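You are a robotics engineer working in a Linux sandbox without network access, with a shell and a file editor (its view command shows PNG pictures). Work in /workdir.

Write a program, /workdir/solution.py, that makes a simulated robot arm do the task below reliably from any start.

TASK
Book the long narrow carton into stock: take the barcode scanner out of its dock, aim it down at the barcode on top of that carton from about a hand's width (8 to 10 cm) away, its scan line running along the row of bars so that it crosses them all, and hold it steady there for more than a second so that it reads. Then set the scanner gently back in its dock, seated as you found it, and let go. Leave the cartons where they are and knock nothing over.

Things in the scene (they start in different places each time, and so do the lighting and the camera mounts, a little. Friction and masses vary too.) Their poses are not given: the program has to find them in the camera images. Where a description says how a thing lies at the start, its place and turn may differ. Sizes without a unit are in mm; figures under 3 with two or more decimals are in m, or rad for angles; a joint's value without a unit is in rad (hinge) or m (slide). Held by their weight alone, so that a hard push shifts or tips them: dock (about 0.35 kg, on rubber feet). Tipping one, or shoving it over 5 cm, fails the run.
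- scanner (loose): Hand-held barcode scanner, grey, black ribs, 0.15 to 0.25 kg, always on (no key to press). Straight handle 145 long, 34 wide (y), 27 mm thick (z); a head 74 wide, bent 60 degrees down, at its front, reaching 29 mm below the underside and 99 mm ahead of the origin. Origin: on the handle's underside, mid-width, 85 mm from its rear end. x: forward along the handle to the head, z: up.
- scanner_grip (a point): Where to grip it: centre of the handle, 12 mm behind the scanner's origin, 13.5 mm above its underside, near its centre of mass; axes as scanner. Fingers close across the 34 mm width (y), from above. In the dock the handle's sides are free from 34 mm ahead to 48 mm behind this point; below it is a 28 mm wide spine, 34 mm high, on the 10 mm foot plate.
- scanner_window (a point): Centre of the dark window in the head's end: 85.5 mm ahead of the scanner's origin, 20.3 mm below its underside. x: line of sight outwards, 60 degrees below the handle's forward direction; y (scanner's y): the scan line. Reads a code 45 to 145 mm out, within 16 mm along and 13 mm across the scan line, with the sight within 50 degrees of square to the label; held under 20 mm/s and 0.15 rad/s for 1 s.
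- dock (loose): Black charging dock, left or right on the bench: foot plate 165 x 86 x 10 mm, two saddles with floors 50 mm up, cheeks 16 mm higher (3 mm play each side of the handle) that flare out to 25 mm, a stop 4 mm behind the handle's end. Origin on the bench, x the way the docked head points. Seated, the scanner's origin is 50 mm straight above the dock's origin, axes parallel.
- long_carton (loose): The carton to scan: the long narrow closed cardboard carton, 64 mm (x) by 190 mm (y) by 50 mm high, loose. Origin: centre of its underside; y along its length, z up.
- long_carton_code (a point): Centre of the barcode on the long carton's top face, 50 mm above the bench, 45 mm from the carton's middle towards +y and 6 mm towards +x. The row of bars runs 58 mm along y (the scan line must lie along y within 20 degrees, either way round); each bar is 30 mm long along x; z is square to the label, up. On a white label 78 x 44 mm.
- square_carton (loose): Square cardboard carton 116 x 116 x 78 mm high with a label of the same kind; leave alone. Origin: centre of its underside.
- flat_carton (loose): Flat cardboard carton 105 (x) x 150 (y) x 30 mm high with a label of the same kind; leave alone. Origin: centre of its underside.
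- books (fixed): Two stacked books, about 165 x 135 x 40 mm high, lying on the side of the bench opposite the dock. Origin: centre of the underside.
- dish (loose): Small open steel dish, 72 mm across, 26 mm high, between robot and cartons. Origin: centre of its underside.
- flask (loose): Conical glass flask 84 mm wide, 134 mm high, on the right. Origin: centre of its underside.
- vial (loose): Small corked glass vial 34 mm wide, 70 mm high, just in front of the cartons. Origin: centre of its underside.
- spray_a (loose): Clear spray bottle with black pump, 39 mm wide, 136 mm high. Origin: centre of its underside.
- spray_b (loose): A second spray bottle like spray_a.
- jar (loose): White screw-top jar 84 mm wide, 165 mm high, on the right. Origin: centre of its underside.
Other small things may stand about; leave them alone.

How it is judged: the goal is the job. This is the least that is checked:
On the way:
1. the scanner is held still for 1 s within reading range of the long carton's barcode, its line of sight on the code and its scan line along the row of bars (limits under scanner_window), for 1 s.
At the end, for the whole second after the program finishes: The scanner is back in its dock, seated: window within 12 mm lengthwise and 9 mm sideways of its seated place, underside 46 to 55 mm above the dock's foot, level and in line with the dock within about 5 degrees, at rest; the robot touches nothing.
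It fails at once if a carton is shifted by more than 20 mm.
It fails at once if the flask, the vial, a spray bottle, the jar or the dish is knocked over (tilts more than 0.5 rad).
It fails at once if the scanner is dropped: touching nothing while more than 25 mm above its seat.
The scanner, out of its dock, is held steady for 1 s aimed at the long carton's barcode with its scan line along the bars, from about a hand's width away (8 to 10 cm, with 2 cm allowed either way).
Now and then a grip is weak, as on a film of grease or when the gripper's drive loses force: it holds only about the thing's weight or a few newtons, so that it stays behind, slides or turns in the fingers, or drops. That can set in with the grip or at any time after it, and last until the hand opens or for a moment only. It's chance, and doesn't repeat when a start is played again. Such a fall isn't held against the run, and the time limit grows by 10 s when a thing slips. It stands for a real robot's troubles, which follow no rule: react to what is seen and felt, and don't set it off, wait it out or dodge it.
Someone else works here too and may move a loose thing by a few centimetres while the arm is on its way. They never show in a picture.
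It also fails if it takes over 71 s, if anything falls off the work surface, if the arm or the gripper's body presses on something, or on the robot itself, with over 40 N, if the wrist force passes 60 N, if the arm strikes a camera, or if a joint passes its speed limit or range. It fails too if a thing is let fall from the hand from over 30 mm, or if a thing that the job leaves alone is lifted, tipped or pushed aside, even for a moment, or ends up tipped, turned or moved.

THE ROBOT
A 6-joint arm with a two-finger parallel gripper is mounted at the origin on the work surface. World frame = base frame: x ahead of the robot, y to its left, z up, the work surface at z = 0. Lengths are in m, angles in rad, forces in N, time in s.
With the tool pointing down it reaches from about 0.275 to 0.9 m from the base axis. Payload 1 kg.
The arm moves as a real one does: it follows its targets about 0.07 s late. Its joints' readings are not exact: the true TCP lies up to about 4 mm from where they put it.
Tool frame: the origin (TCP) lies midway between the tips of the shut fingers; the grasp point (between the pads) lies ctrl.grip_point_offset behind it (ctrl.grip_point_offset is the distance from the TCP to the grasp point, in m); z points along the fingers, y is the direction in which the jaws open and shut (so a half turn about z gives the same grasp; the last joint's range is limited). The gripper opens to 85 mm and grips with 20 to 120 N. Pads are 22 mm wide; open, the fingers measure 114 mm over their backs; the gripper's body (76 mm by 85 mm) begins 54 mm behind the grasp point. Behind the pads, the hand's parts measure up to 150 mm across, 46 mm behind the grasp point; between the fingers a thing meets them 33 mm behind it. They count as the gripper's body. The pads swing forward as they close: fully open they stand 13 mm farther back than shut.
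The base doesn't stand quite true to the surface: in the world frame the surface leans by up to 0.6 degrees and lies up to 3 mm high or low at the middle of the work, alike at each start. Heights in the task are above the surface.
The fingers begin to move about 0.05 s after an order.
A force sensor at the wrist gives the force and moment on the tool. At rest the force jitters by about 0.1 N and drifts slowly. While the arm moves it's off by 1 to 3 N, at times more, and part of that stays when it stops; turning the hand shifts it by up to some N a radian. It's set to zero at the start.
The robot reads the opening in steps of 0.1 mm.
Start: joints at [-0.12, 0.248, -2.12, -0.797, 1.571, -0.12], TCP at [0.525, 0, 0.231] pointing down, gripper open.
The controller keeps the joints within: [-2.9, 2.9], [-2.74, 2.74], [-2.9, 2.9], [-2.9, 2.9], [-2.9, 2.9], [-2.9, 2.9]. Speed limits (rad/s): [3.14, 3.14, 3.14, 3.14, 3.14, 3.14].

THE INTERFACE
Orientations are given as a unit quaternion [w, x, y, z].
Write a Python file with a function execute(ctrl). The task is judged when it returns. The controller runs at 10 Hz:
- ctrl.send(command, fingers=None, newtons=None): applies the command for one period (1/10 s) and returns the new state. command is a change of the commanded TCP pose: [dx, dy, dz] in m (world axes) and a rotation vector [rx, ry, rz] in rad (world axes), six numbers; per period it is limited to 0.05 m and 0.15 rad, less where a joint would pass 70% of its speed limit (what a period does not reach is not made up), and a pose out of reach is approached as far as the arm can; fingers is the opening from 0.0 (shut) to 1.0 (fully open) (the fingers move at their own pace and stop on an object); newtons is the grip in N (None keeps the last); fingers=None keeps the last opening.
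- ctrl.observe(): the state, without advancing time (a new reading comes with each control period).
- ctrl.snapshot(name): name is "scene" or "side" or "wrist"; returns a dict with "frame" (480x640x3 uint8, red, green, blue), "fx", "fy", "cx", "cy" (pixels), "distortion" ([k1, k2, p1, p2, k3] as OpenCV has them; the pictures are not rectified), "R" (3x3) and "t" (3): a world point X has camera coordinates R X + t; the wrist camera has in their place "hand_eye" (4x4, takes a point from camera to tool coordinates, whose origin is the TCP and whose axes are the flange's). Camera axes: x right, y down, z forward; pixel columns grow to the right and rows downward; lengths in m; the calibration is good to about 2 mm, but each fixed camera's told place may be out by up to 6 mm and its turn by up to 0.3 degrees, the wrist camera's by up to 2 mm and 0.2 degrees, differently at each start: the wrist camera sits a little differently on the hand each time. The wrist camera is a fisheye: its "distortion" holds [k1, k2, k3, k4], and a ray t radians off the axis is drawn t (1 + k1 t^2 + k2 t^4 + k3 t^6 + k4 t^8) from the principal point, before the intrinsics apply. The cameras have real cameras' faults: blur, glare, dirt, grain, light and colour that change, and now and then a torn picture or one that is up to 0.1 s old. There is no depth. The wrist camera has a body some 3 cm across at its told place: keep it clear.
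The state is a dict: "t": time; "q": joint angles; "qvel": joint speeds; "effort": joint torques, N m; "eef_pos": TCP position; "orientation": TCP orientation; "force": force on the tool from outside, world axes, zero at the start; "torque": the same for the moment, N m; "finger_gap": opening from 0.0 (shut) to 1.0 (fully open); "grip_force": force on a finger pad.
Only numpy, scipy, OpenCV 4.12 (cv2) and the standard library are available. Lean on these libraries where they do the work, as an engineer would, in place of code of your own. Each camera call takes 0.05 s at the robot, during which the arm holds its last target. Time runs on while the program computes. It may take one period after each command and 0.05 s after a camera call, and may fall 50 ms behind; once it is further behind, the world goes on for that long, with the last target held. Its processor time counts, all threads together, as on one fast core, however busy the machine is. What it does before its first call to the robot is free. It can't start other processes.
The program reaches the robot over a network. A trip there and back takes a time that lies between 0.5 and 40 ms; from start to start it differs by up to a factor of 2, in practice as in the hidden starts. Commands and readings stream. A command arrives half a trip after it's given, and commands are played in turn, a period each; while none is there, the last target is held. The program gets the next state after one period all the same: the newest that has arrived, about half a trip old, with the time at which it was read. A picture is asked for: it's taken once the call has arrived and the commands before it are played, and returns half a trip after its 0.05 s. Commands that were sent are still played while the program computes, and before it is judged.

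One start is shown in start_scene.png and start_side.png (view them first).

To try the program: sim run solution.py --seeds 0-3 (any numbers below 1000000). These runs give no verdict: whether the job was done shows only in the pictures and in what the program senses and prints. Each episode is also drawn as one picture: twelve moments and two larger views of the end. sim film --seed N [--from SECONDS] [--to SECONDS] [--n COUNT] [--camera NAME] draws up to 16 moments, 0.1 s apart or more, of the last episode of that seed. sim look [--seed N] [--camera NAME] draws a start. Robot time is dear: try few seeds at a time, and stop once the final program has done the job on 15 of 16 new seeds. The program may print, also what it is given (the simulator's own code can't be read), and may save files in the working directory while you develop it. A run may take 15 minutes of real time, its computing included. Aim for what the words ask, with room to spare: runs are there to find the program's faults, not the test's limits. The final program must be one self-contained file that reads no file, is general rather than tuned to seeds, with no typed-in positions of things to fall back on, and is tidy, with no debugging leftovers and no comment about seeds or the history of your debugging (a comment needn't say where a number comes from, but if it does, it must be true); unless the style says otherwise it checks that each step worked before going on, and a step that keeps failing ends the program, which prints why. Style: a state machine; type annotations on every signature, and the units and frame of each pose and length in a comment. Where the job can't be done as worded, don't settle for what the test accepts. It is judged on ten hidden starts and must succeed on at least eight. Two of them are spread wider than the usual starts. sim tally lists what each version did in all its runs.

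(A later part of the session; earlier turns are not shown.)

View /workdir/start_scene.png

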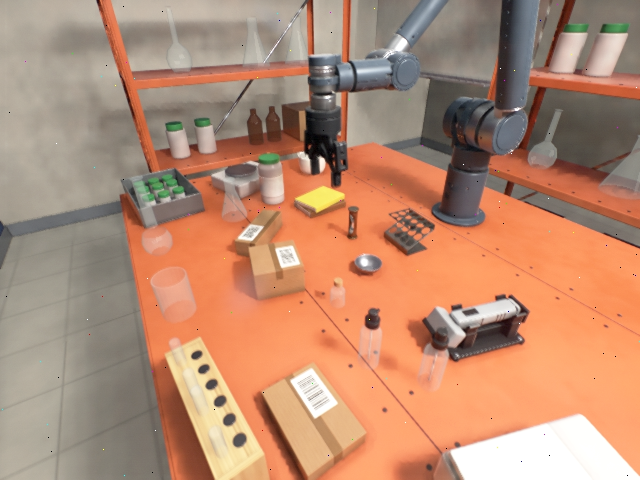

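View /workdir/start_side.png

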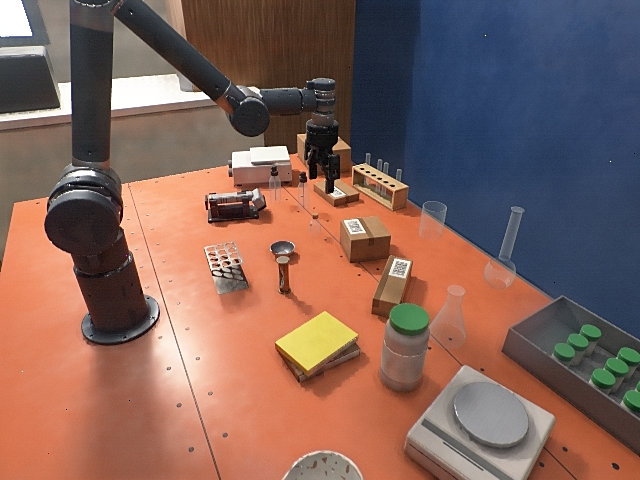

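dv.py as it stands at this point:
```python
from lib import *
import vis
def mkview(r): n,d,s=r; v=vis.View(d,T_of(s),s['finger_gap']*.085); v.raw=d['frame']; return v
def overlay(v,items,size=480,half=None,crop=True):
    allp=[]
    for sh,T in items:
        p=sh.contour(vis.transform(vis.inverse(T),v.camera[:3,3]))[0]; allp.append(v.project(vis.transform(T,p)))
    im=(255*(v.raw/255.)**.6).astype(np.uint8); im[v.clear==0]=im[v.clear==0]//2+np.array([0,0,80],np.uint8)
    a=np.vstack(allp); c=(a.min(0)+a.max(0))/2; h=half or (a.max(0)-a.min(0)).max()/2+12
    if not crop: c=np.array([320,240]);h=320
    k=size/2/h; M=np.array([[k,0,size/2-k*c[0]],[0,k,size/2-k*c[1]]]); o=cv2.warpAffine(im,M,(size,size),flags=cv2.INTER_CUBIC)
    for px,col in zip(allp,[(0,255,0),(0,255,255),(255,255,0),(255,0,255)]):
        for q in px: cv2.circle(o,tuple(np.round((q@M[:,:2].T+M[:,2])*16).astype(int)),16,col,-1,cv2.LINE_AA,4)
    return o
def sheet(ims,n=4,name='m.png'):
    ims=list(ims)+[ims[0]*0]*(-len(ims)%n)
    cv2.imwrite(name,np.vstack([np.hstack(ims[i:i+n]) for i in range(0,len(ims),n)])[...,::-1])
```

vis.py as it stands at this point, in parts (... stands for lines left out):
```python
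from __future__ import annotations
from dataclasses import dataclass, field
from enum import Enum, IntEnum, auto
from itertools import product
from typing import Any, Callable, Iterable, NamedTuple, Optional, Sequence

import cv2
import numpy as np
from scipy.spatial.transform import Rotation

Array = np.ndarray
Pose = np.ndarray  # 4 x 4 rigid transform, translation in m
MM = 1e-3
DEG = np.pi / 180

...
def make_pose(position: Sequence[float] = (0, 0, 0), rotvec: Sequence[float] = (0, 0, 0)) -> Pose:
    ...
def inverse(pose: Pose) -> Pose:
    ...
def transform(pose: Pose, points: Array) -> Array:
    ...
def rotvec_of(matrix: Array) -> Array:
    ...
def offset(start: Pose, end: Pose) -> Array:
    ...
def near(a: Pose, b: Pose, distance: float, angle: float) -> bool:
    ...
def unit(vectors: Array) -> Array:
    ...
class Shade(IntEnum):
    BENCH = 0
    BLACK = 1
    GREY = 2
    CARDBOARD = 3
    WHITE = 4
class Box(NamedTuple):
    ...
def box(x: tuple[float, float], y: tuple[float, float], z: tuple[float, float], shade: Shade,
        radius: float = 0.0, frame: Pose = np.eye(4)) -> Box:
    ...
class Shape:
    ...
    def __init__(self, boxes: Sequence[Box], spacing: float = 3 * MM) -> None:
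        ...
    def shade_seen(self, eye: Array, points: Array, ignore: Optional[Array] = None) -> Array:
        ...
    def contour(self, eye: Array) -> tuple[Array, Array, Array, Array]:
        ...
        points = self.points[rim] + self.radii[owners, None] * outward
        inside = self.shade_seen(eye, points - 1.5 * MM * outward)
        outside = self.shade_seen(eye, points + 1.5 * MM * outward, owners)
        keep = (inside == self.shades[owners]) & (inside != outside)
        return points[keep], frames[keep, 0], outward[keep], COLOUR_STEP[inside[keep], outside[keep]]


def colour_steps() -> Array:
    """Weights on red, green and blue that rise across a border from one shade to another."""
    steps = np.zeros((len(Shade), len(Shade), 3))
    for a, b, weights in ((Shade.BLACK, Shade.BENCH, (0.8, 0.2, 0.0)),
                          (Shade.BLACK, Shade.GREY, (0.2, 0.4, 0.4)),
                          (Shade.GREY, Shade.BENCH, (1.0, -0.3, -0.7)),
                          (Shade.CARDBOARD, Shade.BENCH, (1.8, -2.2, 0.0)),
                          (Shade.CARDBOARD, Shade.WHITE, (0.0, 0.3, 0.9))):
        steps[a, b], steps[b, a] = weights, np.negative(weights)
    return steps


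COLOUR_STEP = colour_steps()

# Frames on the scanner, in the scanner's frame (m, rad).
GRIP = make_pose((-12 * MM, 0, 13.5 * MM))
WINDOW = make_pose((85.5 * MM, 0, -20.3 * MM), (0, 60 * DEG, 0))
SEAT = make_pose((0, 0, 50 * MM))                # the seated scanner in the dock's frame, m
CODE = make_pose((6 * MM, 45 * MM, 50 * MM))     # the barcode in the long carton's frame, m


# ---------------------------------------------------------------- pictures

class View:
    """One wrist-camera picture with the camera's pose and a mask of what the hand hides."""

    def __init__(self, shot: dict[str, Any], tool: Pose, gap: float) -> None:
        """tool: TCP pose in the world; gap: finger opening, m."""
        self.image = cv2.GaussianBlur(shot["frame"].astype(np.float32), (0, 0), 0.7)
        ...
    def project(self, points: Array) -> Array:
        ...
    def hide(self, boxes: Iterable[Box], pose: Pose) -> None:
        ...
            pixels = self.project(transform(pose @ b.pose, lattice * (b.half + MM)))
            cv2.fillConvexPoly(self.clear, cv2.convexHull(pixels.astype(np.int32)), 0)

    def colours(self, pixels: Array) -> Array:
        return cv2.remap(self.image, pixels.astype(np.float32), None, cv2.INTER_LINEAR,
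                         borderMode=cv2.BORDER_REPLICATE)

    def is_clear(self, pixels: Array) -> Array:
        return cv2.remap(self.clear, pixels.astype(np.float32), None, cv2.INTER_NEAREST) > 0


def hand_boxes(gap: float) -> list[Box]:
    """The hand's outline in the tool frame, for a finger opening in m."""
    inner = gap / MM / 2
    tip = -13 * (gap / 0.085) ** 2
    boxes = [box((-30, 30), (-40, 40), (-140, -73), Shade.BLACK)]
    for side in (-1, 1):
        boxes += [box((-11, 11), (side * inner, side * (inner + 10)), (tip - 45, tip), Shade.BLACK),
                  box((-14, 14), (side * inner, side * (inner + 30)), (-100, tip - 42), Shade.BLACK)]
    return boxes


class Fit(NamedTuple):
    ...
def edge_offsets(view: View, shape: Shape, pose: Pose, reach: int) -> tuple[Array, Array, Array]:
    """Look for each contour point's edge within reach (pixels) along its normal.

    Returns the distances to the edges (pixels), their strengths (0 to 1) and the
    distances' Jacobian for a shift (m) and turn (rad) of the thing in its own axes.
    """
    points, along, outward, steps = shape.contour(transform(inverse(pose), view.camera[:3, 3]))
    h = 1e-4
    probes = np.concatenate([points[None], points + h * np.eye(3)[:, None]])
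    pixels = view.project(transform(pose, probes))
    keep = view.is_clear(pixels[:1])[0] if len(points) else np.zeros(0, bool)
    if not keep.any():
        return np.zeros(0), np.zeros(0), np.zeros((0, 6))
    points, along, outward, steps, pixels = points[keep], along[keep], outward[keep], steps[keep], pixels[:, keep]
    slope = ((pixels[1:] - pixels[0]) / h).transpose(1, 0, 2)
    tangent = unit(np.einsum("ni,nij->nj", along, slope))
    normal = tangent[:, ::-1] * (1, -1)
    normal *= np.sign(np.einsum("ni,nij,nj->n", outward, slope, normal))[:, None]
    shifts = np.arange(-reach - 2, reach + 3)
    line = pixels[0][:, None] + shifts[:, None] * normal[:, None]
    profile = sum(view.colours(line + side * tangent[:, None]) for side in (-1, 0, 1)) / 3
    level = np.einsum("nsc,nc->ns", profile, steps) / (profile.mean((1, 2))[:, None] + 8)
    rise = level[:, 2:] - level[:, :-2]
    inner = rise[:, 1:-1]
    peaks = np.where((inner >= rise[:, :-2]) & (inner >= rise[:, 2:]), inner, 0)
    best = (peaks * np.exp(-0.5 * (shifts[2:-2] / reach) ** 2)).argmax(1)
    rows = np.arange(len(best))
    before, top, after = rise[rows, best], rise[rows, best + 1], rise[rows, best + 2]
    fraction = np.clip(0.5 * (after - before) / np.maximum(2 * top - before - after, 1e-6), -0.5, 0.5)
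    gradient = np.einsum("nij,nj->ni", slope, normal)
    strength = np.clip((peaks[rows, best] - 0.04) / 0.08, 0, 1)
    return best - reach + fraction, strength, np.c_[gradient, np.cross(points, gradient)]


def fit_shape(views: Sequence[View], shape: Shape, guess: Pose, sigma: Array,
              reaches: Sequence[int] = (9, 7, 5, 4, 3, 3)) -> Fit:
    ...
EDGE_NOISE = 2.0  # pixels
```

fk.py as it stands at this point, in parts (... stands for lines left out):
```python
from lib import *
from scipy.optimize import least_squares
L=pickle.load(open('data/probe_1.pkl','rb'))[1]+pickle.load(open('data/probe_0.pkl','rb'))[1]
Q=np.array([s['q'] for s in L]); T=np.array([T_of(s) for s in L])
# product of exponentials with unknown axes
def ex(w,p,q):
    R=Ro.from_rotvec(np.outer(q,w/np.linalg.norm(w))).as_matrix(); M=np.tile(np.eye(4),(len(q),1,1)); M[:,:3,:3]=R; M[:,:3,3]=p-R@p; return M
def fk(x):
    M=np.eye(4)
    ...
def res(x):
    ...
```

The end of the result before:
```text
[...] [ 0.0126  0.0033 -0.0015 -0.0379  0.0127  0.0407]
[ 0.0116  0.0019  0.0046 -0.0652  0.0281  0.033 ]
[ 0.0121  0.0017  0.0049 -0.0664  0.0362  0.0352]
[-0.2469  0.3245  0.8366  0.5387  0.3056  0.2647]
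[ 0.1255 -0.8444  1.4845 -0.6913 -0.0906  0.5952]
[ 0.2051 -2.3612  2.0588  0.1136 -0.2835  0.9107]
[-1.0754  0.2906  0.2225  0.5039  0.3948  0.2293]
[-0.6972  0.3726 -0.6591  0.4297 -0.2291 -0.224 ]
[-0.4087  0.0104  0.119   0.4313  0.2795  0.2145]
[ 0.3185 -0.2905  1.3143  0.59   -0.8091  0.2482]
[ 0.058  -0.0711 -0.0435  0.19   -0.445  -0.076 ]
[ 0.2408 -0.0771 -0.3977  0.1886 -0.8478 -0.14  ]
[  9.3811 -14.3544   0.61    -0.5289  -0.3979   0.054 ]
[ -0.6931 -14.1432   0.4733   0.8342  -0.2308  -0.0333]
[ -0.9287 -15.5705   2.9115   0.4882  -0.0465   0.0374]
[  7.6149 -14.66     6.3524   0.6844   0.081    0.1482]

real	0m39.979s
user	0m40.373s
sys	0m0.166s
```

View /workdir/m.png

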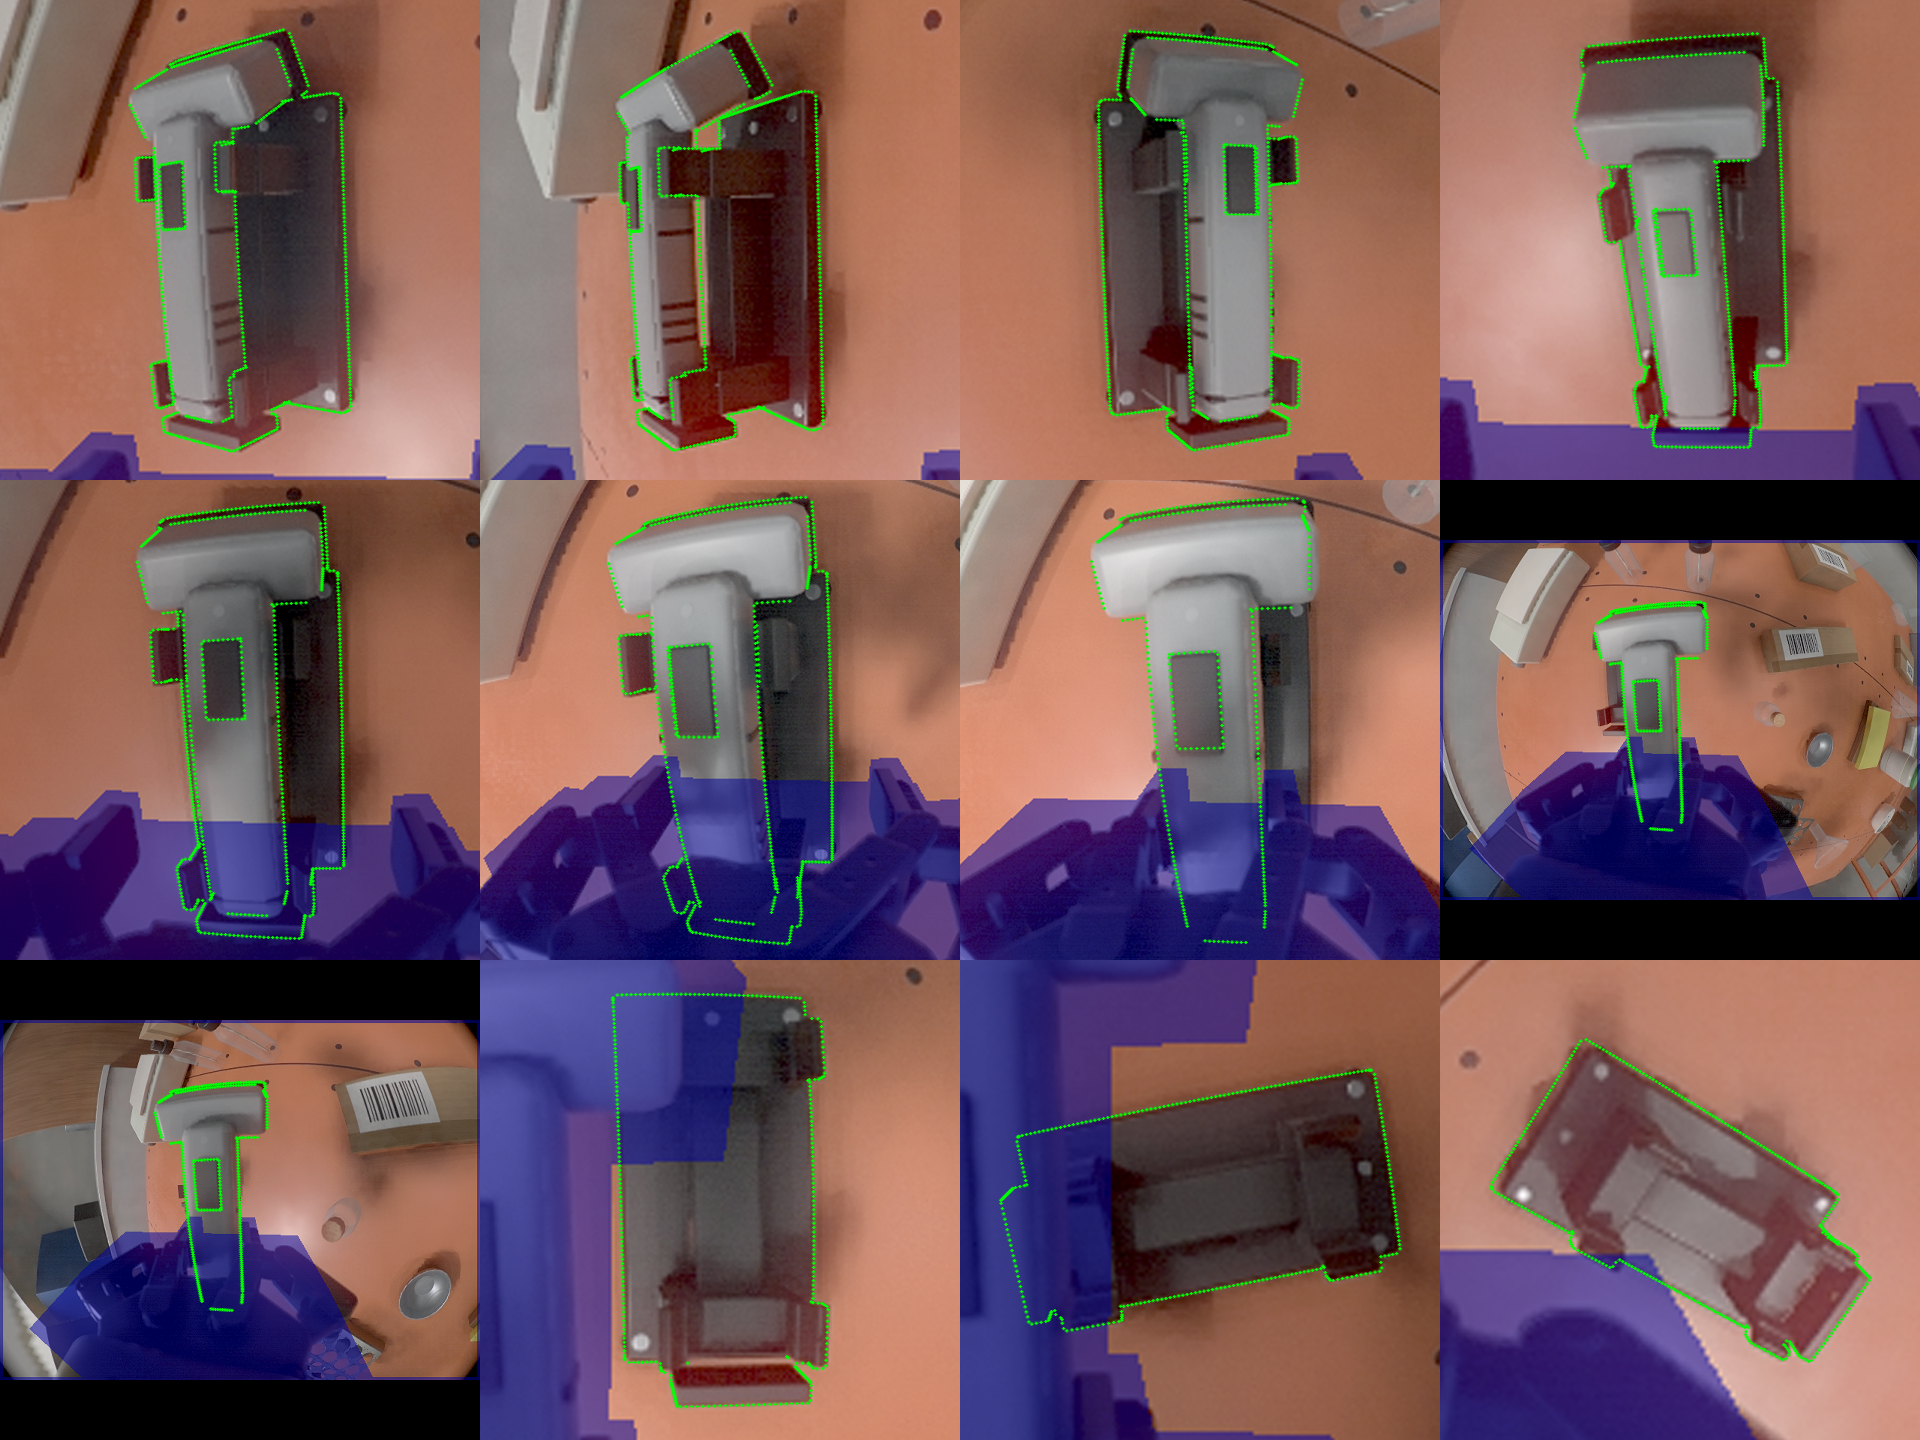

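```bash
cd /workdir; mkdir -p looks; for s in $(seq 1 48); do p=$(sim look --seed $s --camera wrist | sed 's/picture: //'); mv $p looks/w$s.png; done
python3 - <<'E'
s=open('vis.py').read()
s=s.replace("box((-30, 30), (-40, 40), (-140, -73)","box((-14, 14), (-42, 42), (-140, -73)")
# two candidate colour steps per border
a=s.index('def colour_steps'); b=s.index('COLOUR_STEP = ')
s=s[:a]+'''def colour_steps() -> Array:
    """For a border from one shade to another, two weightings of red, green and blue, either of which may rise."""
    steps = np.zeros((len(Shade), len(Shade), 2, 3))
    for a, b, weights in ((Shade.BLACK, Shade.BENCH, (0.8, 0.2, 0.0)),
                          (Shade.BLACK, Shade.GREY, (0.2, 0.4, 0.4)),
                          (Shade.GREY, Shade.BENCH, (1.0, -0.3, -0.7)),
                          (Shade.CARDBOARD, Shade.BENCH, (1.8, -2.2, 0.0)),
                          (Shade.CARDBOARD, Shade.WHITE, (0.0, 0.3, 0.9))):
        steps[a, b], steps[b, a] = weights, np.negative(weights)
    steps[Shade.GREY, Shade.BENCH, 1] = 0.4 * steps[Shade.GREY, Shade.BLACK, 0]  # the dock may lie behind the scanner
    return steps


'''+s[b:]
s=s.replace('''np.einsum("nsc,nc->ns", profile, steps) / (profile.mean((1, 2))[:, None] + 8)
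    rise = level[:, 2:] - level[:, :-2]''','''steps @ profile.transpose(0, 2, 1) / (profile.mean((1, 2))[:, None, None] + 8)
    rise = (level[..., 2:] - level[..., :-2]).max(1)''')
s=s.replace('''# ---------------------------------------------------------------- pictures
''','''
def dock_boxes() -> list[Box]:
    """The dock in its own frame: plate, spine, stop, and two saddles with flared cheeks."""
    boxes = [box((-94.5, 70.5), (-43, 43), (2, 10), Shade.BLACK, 1),
             box((-60, 22), (-14, 14), (10, 44), Shade.BLACK),
             box((-95, -88), (-24.5, 24.5), (42.5, 76), Shade.BLACK)]
    for x in ((22, 43.5), (-82, -60)):
        boxes.append(box(x, (-27, 27), (10, 50), Shade.BLACK))
        for side in (-1, 1):
            boxes += [box(x, (side * 20, side * 27), (50, 66), Shade.BLACK),
                      box(x, (side * 25, side * 30), (66, 75), Shade.BLACK)]
    return boxes


SCANNER = Shape([box((-85, 62), (-17, 17), (0, 27), Shade.GREY, 6.5),                    # handle
                 box((7, 37), (-7.5, 7.5), (27.5, 28.5), Shade.BLACK),                   # panel on top
                 box((-46.5, -9), (-37, 37), (-16, 16), Shade.GREY, 5.5, WINDOW),        # head
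                 box((-10, -0.5), (-38.5, 38.5), (-16.5, 16.5), Shade.BLACK, 1.5, WINDOW)])  # bezel
DOCK = Shape(dock_boxes())
DOCKED = Shape(DOCK.boxes + [b._replace(pose=SEAT @ b.pose) for b in SCANNER.boxes])
CARTON = Shape([box((-32, 32), (-95, 95), (0, 50), Shade.CARDBOARD),
                box((-22, 22), (-39, 39), (0, 0.3), Shade.WHITE, 0, CODE)])


# ---------------------------------------------------------------- pictures
''')
s+='''

# ---------------------------------------------------------------- search

CELL = 5 * MM  # side of a search cell


class Patch(NamedTuple):
    """A level rectangle of a thing (its own frame, mm) that should, or should not, show a shade."""
    shade: Shade
    x: tuple[float, float]
    y: tuple[float, float]
    z: float
    weight: float


def surround(shade: Shade, x: tuple[float, float], y: tuple[float, float], z: float, weight: float) -> list[Patch]:
    """Four strips 15 mm wide around a rectangle (mm), sharing a weight."""
    return [Patch(shade, *strip, z, weight / 4) for strip in (
        ((x[0] - 15, x[0]), y), ((x[1], x[1] + 15), y), (x, (y[0] - 15, y[0])), (x, (y[1], y[1] + 15)))]


def shade_map(view: View, shade: Shade, points: Array) -> Array:
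    """How much each world point (m) of a grid looks like a shade: -1 to 1, and 0 where it is hidden."""
    def ramp(value: Array, zero: float, one: float) -> Array:
        return np.clip((value - zero) / (one - zero), 0, 1)

    pixels = view.project(points)
    red, green, blue = (view.colours(pixels) + 2).transpose(2, 0, 1)
    bench_red, bench_green, bench_blue = view.bench_colour()
    saturation = (red - blue) / red
    black = ramp(red / bench_red, 0.6, 0.4) * ramp(green / bench_red, 0.42, 0.3)
    pale = ramp(saturation, 0.32, 0.18) * (1 - black)
    hue = (green - blue) / np.maximum(red - blue, 4) - (bench_green - bench_blue) / (bench_red - bench_blue)
    cardboard = ramp(hue, 0.08, 0.2) * ramp(hue, 0.6, 0.45) * ramp(saturation, 0.1, 0.2) * (1 - black)
    likeness = {Shade.BLACK: black, Shade.GREY: pale, Shade.CARDBOARD: cardboard,
                Shade.WHITE: ramp(saturation, 0.32, 0.18),
                Shade.BENCH: np.clip(1 - black - pale - cardboard, 0, 1)}[shade]
    return ((2 * likeness - 1) * view.is_clear(pixels)).astype(np.float32)


def sweep(views: Sequence[View], patches: Sequence[Patch], centre: Array, extent: tuple[float, float],
          headings: Array, count: int) -> list[Pose]:
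    """Best places for a thing on the bench, within extent (m) of centre (world x, y), at the headings (rad)."""
    margin = int(0.135 / CELL)
    axes = [c + CELL * np.arange(-n, n + 1) for c, n in zip(centre, (int(e / CELL) + margin for e in extent))]
    x, y = np.meshgrid(*axes)
    layers = {(p.shade, p.z) for p in patches}
    maps = {(shade, z): sum(shade_map(v, shade, np.dstack([x, y, np.full_like(x, z * MM)])) for v in views)
            for shade, z in layers}
    scores = []
    for heading in headings:
        kernels = {layer: np.zeros((2 * margin + 1,) * 2, np.float32) for layer in layers}
        for patch in patches:
            corners = np.array([(patch.x[i], patch.y[j], 0) for i, j in ((0, 0), (0, 1), (1, 1), (1, 0))]) * MM
            cells = transform(make_pose(rotvec=(0, 0, heading)), corners)[:, :2] / CELL + margin
            area = cv2.fillConvexPoly(np.zeros_like(kernels[patch.shade, patch.z]),
                                      np.round(cells * 16).astype(np.int32), 1, shift=4)
            kernels[patch.shade, patch.z] += patch.weight * area / area.sum()
        scores.append(sum(cv2.matchTemplate(maps[layer], kernels[layer], cv2.TM_CCORR) for layer in layers))
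    volume = np.array(scores)
    peaks = np.argwhere(volume == maximum_filter(volume, (5, 7, 7), mode="nearest"))
    peaks = peaks[np.argsort(-volume[tuple(peaks.T)])[:count]]
    return [make_pose((axes[0][i + margin], axes[1][j + margin], 0), (0, 0, headings[k])) for k, j, i in peaks]


DOCKED_PATCHES = [Patch(Shade.GREY, (-75, 55), (-10, 10), 77, 1.0), Patch(Shade.GREY, (58, 76), (-32, 32), 77, 0.5),
                  Patch(Shade.BENCH, (-90, 66), (-39, 39), 10, -1.0), Patch(Shade.BLACK, (-90, 66), (-39, 39), 10, 1.0),
                  *surround(Shade.BENCH, (-105, 105), (-50, 50), 10, 1.0)]
DOCK_PATCHES = [Patch(Shade.BENCH, (-90, 66), (-39, 39), 10, -1.0), Patch(Shade.BLACK, (-90, 66), (-39, 39), 10, 0.5),
                *surround(Shade.BENCH, (-99, 75), (-47, 47), 10, 1.5)]
CARTON_PATCHES = [Patch(Shade.WHITE, (-13, 25), (9, 81), 50, 1.0), Patch(Shade.CARDBOARD, (-28, 28), (-91, 0), 50, 1.0),
                  *surround(Shade.CARDBOARD, (-38, 38), (-101, 101), 50, -1.2)]
'''
s=s.replace('''    def is_clear(''','''    def bench_colour(self) -> Array:
        """Median colour of the bench below the camera, red, green, blue."""
        x, y = np.meshgrid(np.linspace(-0.2, 0.2, 20), np.linspace(-0.3, 0.3, 30))
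        pixels = self.project(np.dstack([x + self.camera[0, 3], y + self.camera[1, 3], 0 * x]))
        colours = self.colours(pixels).reshape(-1, 3) + 2
        warmth = (colours[:, 0] - colours[:, 1]) / colours[:, 0] * self.is_clear(pixels).ravel()
        return np.median(colours[warmth >= np.quantile(warmth, 0.6)], axis=0)

    def is_clear(''')
s=s.replace("from scipy.spatial","from scipy.ndimage import maximum_filter\nfrom scipy.spatial")
open('vis.py','w').write(s)
E
cat > t3.py <<'E'
from dv import *
from vis import *
import time
cv2.setNumThreads(1)
rec,log=pickle.load(open('data/probe_0.pkl','rb'))
n,d,s=rec[2]; ims=[]
sig=np.array([.02,.02,.004,.01,.01,.15])
for k in range(1,49):
    d=dict(d);d['frame']=cv2.imread(f'looks/w{k}.png')[...,::-1].copy(); v=mkview((n,d,s)); out=[];msg=''
    for sh,pa in ((DOCKED,DOCKED_PATCHES),(CARTON,CARTON_PATCHES)):
        t=time.process_time(); c=sweep([v],pa,np.array([.55,0]),(.35,.55),np.arange(36)*10*DEG,6); t1=time.process_time()
        F=[fit_shape([v],sh,g,sig) for g in c]; f=max(F,key=lambda f:f.support); out.append((sh,f.pose))
        msg+=f" | {t1-t:.2f} {time.process_time()-t1:.2f} {np.array([g.support for g in F]).round(2)} {f.pose[:3,3].round(3)} {rotvec_of(f.pose)[2]/DEG:.0f}"
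    print(k,msg); o=overlay(v,out,400,crop=False)[50:350].copy(); cv2.putText(o,str(k),(5,290),0,.8,(255,255,255),2); ims.append(o)
sheet(ims[:25],5);sheet(ims[25:],5,'m2.png')
E
python3 t3.py
```

View /workdir/m.png

View /workdir/m2.png

```text
1  | 0.08 0.12 [0.9  0.43 0.41 0.38 0.41 0.27] [0.474 0.394 0.002] 16 | 0.06 0.03 [0.93 0.28 0.34 0.37 0.27 0.21] [0.591 0.09  0.   ] 26
2  | 0.07 0.12 [0.94 0.94 0.39 0.32 0.4  0.17] [ 0.35  -0.279 -0.002] -15 | 0.06 0.03 [0.65 0.09 0.45 0.22 0.35 0.19] [0.548 0.166 0.   ] 121
3  | 0.08 0.12 [0.91 0.4  0.43 0.11 0.12 0.14] [0.437 0.32  0.002] 3 | 0.06 0.03 [0.96 0.17 0.47 0.45 0.2  0.25] [ 0.584 -0.062 -0.   ] 112
4  | 0.07 0.12 [0.88 0.88 0.58 0.23 0.21 0.24] [ 0.426 -0.196 -0.002] -15 | 0.06 0.03 [0.94 0.2  0.56 0.22 0.33 0.27] [ 0.664 -0.14  -0.004] -179
5  | 0.08 0.12 [0.34 0.32 0.33 0.51 0.17 0.48] [ 0.775 -0.562  0.001] -85 | 0.06 0.03 [0.96 0.45 0.23 0.54 0.45 0.4 ] [ 0.636 -0.22  -0.002] -109
6  | 0.07 0.12 [0.88 0.88 0.39 0.41 0.38 0.43] [ 0.378 -0.304 -0.002] -5 | 0.06 0.03 [0.97 0.42 0.34 0.19 0.47 0.15] [0.7   0.168 0.002] 43
7  | 0.07 0.12 [0.92 0.92 0.46 0.17 0.19 0.34] [0.461 0.305 0.001] -9 | 0.06 0.03 [0.65 0.39 0.1  0.16 0.17 0.18] [ 0.671  0.029 -0.001] 75
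8  | 0.07 0.12 [0.33 0.32 0.32 0.33 0.34 0.38] [ 0.912 -0.536  0.001] -86 | 0.06 0.03 [0.92 0.46 0.5  0.46 0.37 0.45] [0.71  0.06  0.001] 104
9  | 0.07 0.12 [0.88 0.38 0.35 0.39 0.41 0.27] [0.413 0.33  0.001] 10 | 0.06 0.03 [0.88 0.23 0.27 0.39 0.21 0.5 ] [0.688 0.068 0.001] 127
10  | 0.07 0.12 [0.91 0.91 0.51 0.36 0.21 0.4 ] [ 0.434 -0.24  -0.003] -13 | 0.06 0.03 [0.93 0.14 0.14 0.16 0.54 0.09] [0.63  0.211 0.001] -169
11  | 0.07 0.12 [0.41 0.48 0.47 0.44 0.4  0.43] [ 0.838 -0.505  0.004] 4 | 0.06 0.03 [0.96 0.14 0.41 0.42 0.32 0.3 ] [ 0.607  0.218 -0.001] -159
12  | 0.07 0.12 [0.4  0.94 0.34 0.43 0.94 0.32] [0.486 0.291 0.001] -11 | 0.06 0.03 [0.91 0.24 0.23 0.47 0.47 0.22] [ 0.654 -0.031  0.001] -138
13  | 0.07 0.12 [0.86 0.86 0.42 0.34 0.38 0.25] [0.479 0.437 0.   ] -8 | 0.06 0.03 [0.91 0.32 0.51 0.17 0.17 0.24] [ 0.557 -0.012  0.   ] -88
14  | 0.07 0.12 [0.95 0.3  0.35 0.34 0.36 0.28] [0.361 0.303 0.   ] 13 | 0.06 0.03 [0.84 0.28 0.4  0.43 0.29 0.23] [ 0.561 -0.066 -0.001] -86
15  | 0.08 0.12 [0.9  0.27 0.9  0.22 0.19 0.24] [ 0.373 -0.248 -0.001] -16 | 0.06 0.03 [0.87 0.56 0.42 0.25 0.36 0.87] [ 0.654  0.063 -0.001] -10
16  | 0.07 0.12 [0.35 0.4  0.37 0.32 0.36 0.94] [0.406 0.345 0.001] -5 | 0.06 0.03 [0.68 0.33 0.34 0.2  0.39 0.18] [ 0.642 -0.123  0.   ] -26
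17  | 0.07 0.12 [0.89 0.89 0.49 0.22 0.4  0.51] [ 0.449 -0.244 -0.002] -5 | 0.06 0.03 [0.31 0.28 0.37 0.95 0.4  0.32] [ 0.649 -0.11   0.001] 15
18  | 0.07 0.13 [0.88 0.55 0.88 0.27 0.26 0.28] [0.456 0.331 0.001] -14 | 0.06 0.03 [0.81 0.41 0.34 0.38 0.29 0.27] [0.596 0.151 0.003] 116
19  | 0.08 0.13 [0.31 0.33 0.93 0.25 0.32 0.33] [ 0.413  0.434 -0.001] -15 | 0.06 0.03 [0.98 0.52 0.17 0.19 0.24 0.32] [0.603 0.23  0.001] 71
20  | 0.08 0.13 [0.92 0.42 0.39 0.92 0.43 0.45] [0.505 0.379 0.002] 1 | 0.06 0.03 [0.94 0.13 0.21 0.49 0.19 0.31] [0.613 0.098 0.001] 16
21  | 0.08 0.13 [0.89 0.48 0.89 0.43 0.41 0.4 ] [ 0.432 -0.287 -0.002] -15 | 0.06 0.03 [0.88 0.22 0.36 0.33 0.37 0.33] [ 0.561  0.054 -0.001] 152
22  | 0.08 0.12 [0.91 0.41 0.91 0.37 0.42 0.42] [0.389 0.333 0.   ] 6 | 0.06 0.03 [0.14 0.79 0.21 0.38 0.2  0.35] [ 0.584  0.161 -0.   ] 99
23  | 0.07 0.13 [0.92 0.45 0.92 0.19 0.19 0.16] [ 0.368 -0.354 -0.   ] -14 | 0.06 0.03 [0.52 0.05 0.04 0.06 0.07 0.1 ] [ 0.639 -0.183 -0.001] 168
24  | 0.07 0.12 [0.87 0.87 0.49 0.33 0.16 0.16] [0.416 0.311 0.001] 1 | 0.06 0.03 [0.13 0.24 0.17 0.12 0.16 0.89] [ 0.672 -0.129 -0.001] -3
25  | 0.07 0.12 [0.89 0.44 0.53 0.16 0.27 0.29] [ 0.353 -0.307 -0.002] -5 | 0.06 0.03 [0.43 0.29 0.27 0.34 0.39 0.22] [ 0.873 -0.575  0.002] -101
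26  | 0.07 0.12 [0.43 0.39 0.88 0.43 0.33 0.34] [ 0.333 -0.317 -0.003] 7 | 0.06 0.03 [0.97 0.5  0.39 0.17 0.52 0.02] [0.632 0.119 0.001] -100
27  | 0.07 0.12 [0.91 0.91 0.43 0.16 0.23 0.27] [ 0.473  0.369 -0.002] -5 | 0.06 0.03 [0.92 0.36 0.35 0.25 0.38 0.34] [ 0.559  0.137 -0.001] 29
28  | 0.07 0.12 [0.77 0.41 0.77 0.25 0.34 0.21] [ 0.531 -0.294 -0.002] -17 | 0.06 0.03 [0.92 0.13 0.39 0.17 0.25 0.32] [ 0.555  0.018 -0.001] 154
29  | 0.07 0.12 [0.9  0.89 0.49 0.33 0.37 0.31] [ 0.463 -0.315 -0.003] -9 | 0.06 0.03 [0.69 0.25 0.31 0.25 0.42 0.2 ] [0.658 0.15  0.001] 67
30  | 0.07 0.12 [0.46 0.34 0.3  0.42 0.33 0.47] [ 0.801 -0.523  0.002] 80 | 0.06 0.03 [0.64 0.49 0.17 0.5  0.41 0.4 ] [ 0.563 -0.146 -0.002] 26
31  | 0.07 0.12 [0.48 0.36 0.41 0.35 0.51 0.48] [ 0.856 -0.558  0.004] -89 | 0.06 0.03 [0.95 0.42 0.26 0.38 0.37 0.36] [ 0.628 -0.251  0.001] 90
32  | 0.07 0.12 [0.78 0.77 0.49 0.55 0.46 0.22] [0.377 0.404 0.001] -6 | 0.06 0.03 [0.92 0.31 0.37 0.23 0.18 0.29] [ 0.609 -0.104 -0.   ] -135
33  | 0.07 0.12 [0.9  0.9  0.44 0.44 0.36 0.43] [ 0.489  0.349 -0.   ] -8 | 0.06 0.03 [0.94 0.33 0.52 0.2  0.3  0.43] [ 0.664 -0.106 -0.001] -41
34  | 0.07 0.12 [0.39 0.33 0.27 0.36 0.35 0.89] [ 0.338 -0.326 -0.002] 4 | 0.06 0.03 [0.88 0.37 0.35 0.06 0.36 0.29] [0.555 0.22  0.   ] -163
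35  | 0.07 0.12 [0.87 0.54 0.31 0.25 0.23 0.19] [ 0.476  0.287 -0.   ] 16 | 0.06 0.03 [0.94 0.41 0.38 0.34 0.34 0.15] [0.641 0.298 0.001] -172
36  | 0.07 0.12 [0.9  0.5  0.9  0.46 0.44 0.4 ] [ 0.334 -0.373 -0.004] -4 | 0.06 0.03 [0.73 0.27 0.42 0.24 0.36 0.47] [0.638 0.09  0.001] -117
37  | 0.07 0.12 [0.21 0.27 0.36 0.32 0.36 0.32] [ 0.439  0.239 -0.   ] 6 | 0.06 0.03 [0.88 0.37 0.43 0.19 0.36 0.22] [0.701 0.092 0.001] 138
38  | 0.08 0.13 [0.35 0.35 0.4  0.39 0.35 0.91] [ 0.359 -0.301 -0.003] 4 | 0.06 0.03 [0.85 0.33 0.25 0.23 0.23 0.32] [ 0.635 -0.045 -0.001] -26
39  | 0.08 0.13 [0.39 0.35 0.36 0.35 0.34 0.33] [ 0.804 -0.492  0.001] -175 | 0.06 0.03 [0.94 0.4  0.21 0.4  0.26 0.22] [ 0.65   0.295 -0.   ] 104
40  | 0.08 0.12 [0.93 0.93 0.34 0.46 0.38 0.45] [ 0.383  0.335 -0.001] -15 | 0.06 0.03 [0.74 0.38 0.49 0.14 0.17 0.18] [ 0.641  0.126 -0.   ] -131
41  | 0.08 0.12 [0.47 0.43 0.9  0.42 0.32 0.33] [ 0.368 -0.311 -0.002] 11 | 0.06 0.03 [0.64 0.36 0.51 0.36 0.42 0.31] [ 0.683 -0.095  0.001] 116
42  | 0.07 0.12 [0.42 0.34 0.9  0.49 0.38 0.13] [ 0.323 -0.31  -0.002] 6 | 0.06 0.03 [0.72 0.45 0.35 0.42 0.18 0.36] [0.648 0.121 0.002] 35
43  | 0.07 0.12 [0.9  0.44 0.29 0.41 0.4  0.36] [ 0.477 -0.273 -0.004] 11 | 0.06 0.03 [0.85 0.08 0.37 0.46 0.3  0.23] [ 0.628 -0.089 -0.   ] 64
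44  | 0.07 0.12 [0.95 0.1  0.2  0.3  0.61 0.17] [ 0.332 -0.338 -0.003] 16 | 0.06 0.03 [0.99 0.23 0.23 0.21 0.28 0.22] [ 0.578 -0.147 -0.001] 80
45  | 0.07 0.12 [0.86 0.53 0.36 0.38 0.85 0.39] [ 0.406 -0.388 -0.004] 10 | 0.06 0.03 [0.84 0.42 0.21 0.2  0.46 0.16] [ 0.552 -0.224 -0.001] 16
46  | 0.07 0.12 [0.89 0.89 0.55 0.2  0.18 0.16] [ 0.369 -0.299 -0.004] 4 | 0.06 0.03 [0.89 0.52 0.15 0.17 0.51 0.15] [0.675 0.204 0.001] 135
47  | 0.07 0.12 [0.92 0.92 0.46 0.17 0.08 0.35] [ 0.373 -0.364 -0.004] -14 | 0.06 0.03 [0.99 0.15 0.18 0.1  0.37 0.24] [ 0.522 -0.103 -0.003] 69
48  | 0.07 0.12 [0.92 0.41 0.92 0.15 0.14 0.49] [ 0.463 -0.181 -0.003] 6 | 0.06 0.03 [0.82 0.64 0.17 0.49 0.45 0.15] [ 0.664 -0.111 -0.001] -0
```

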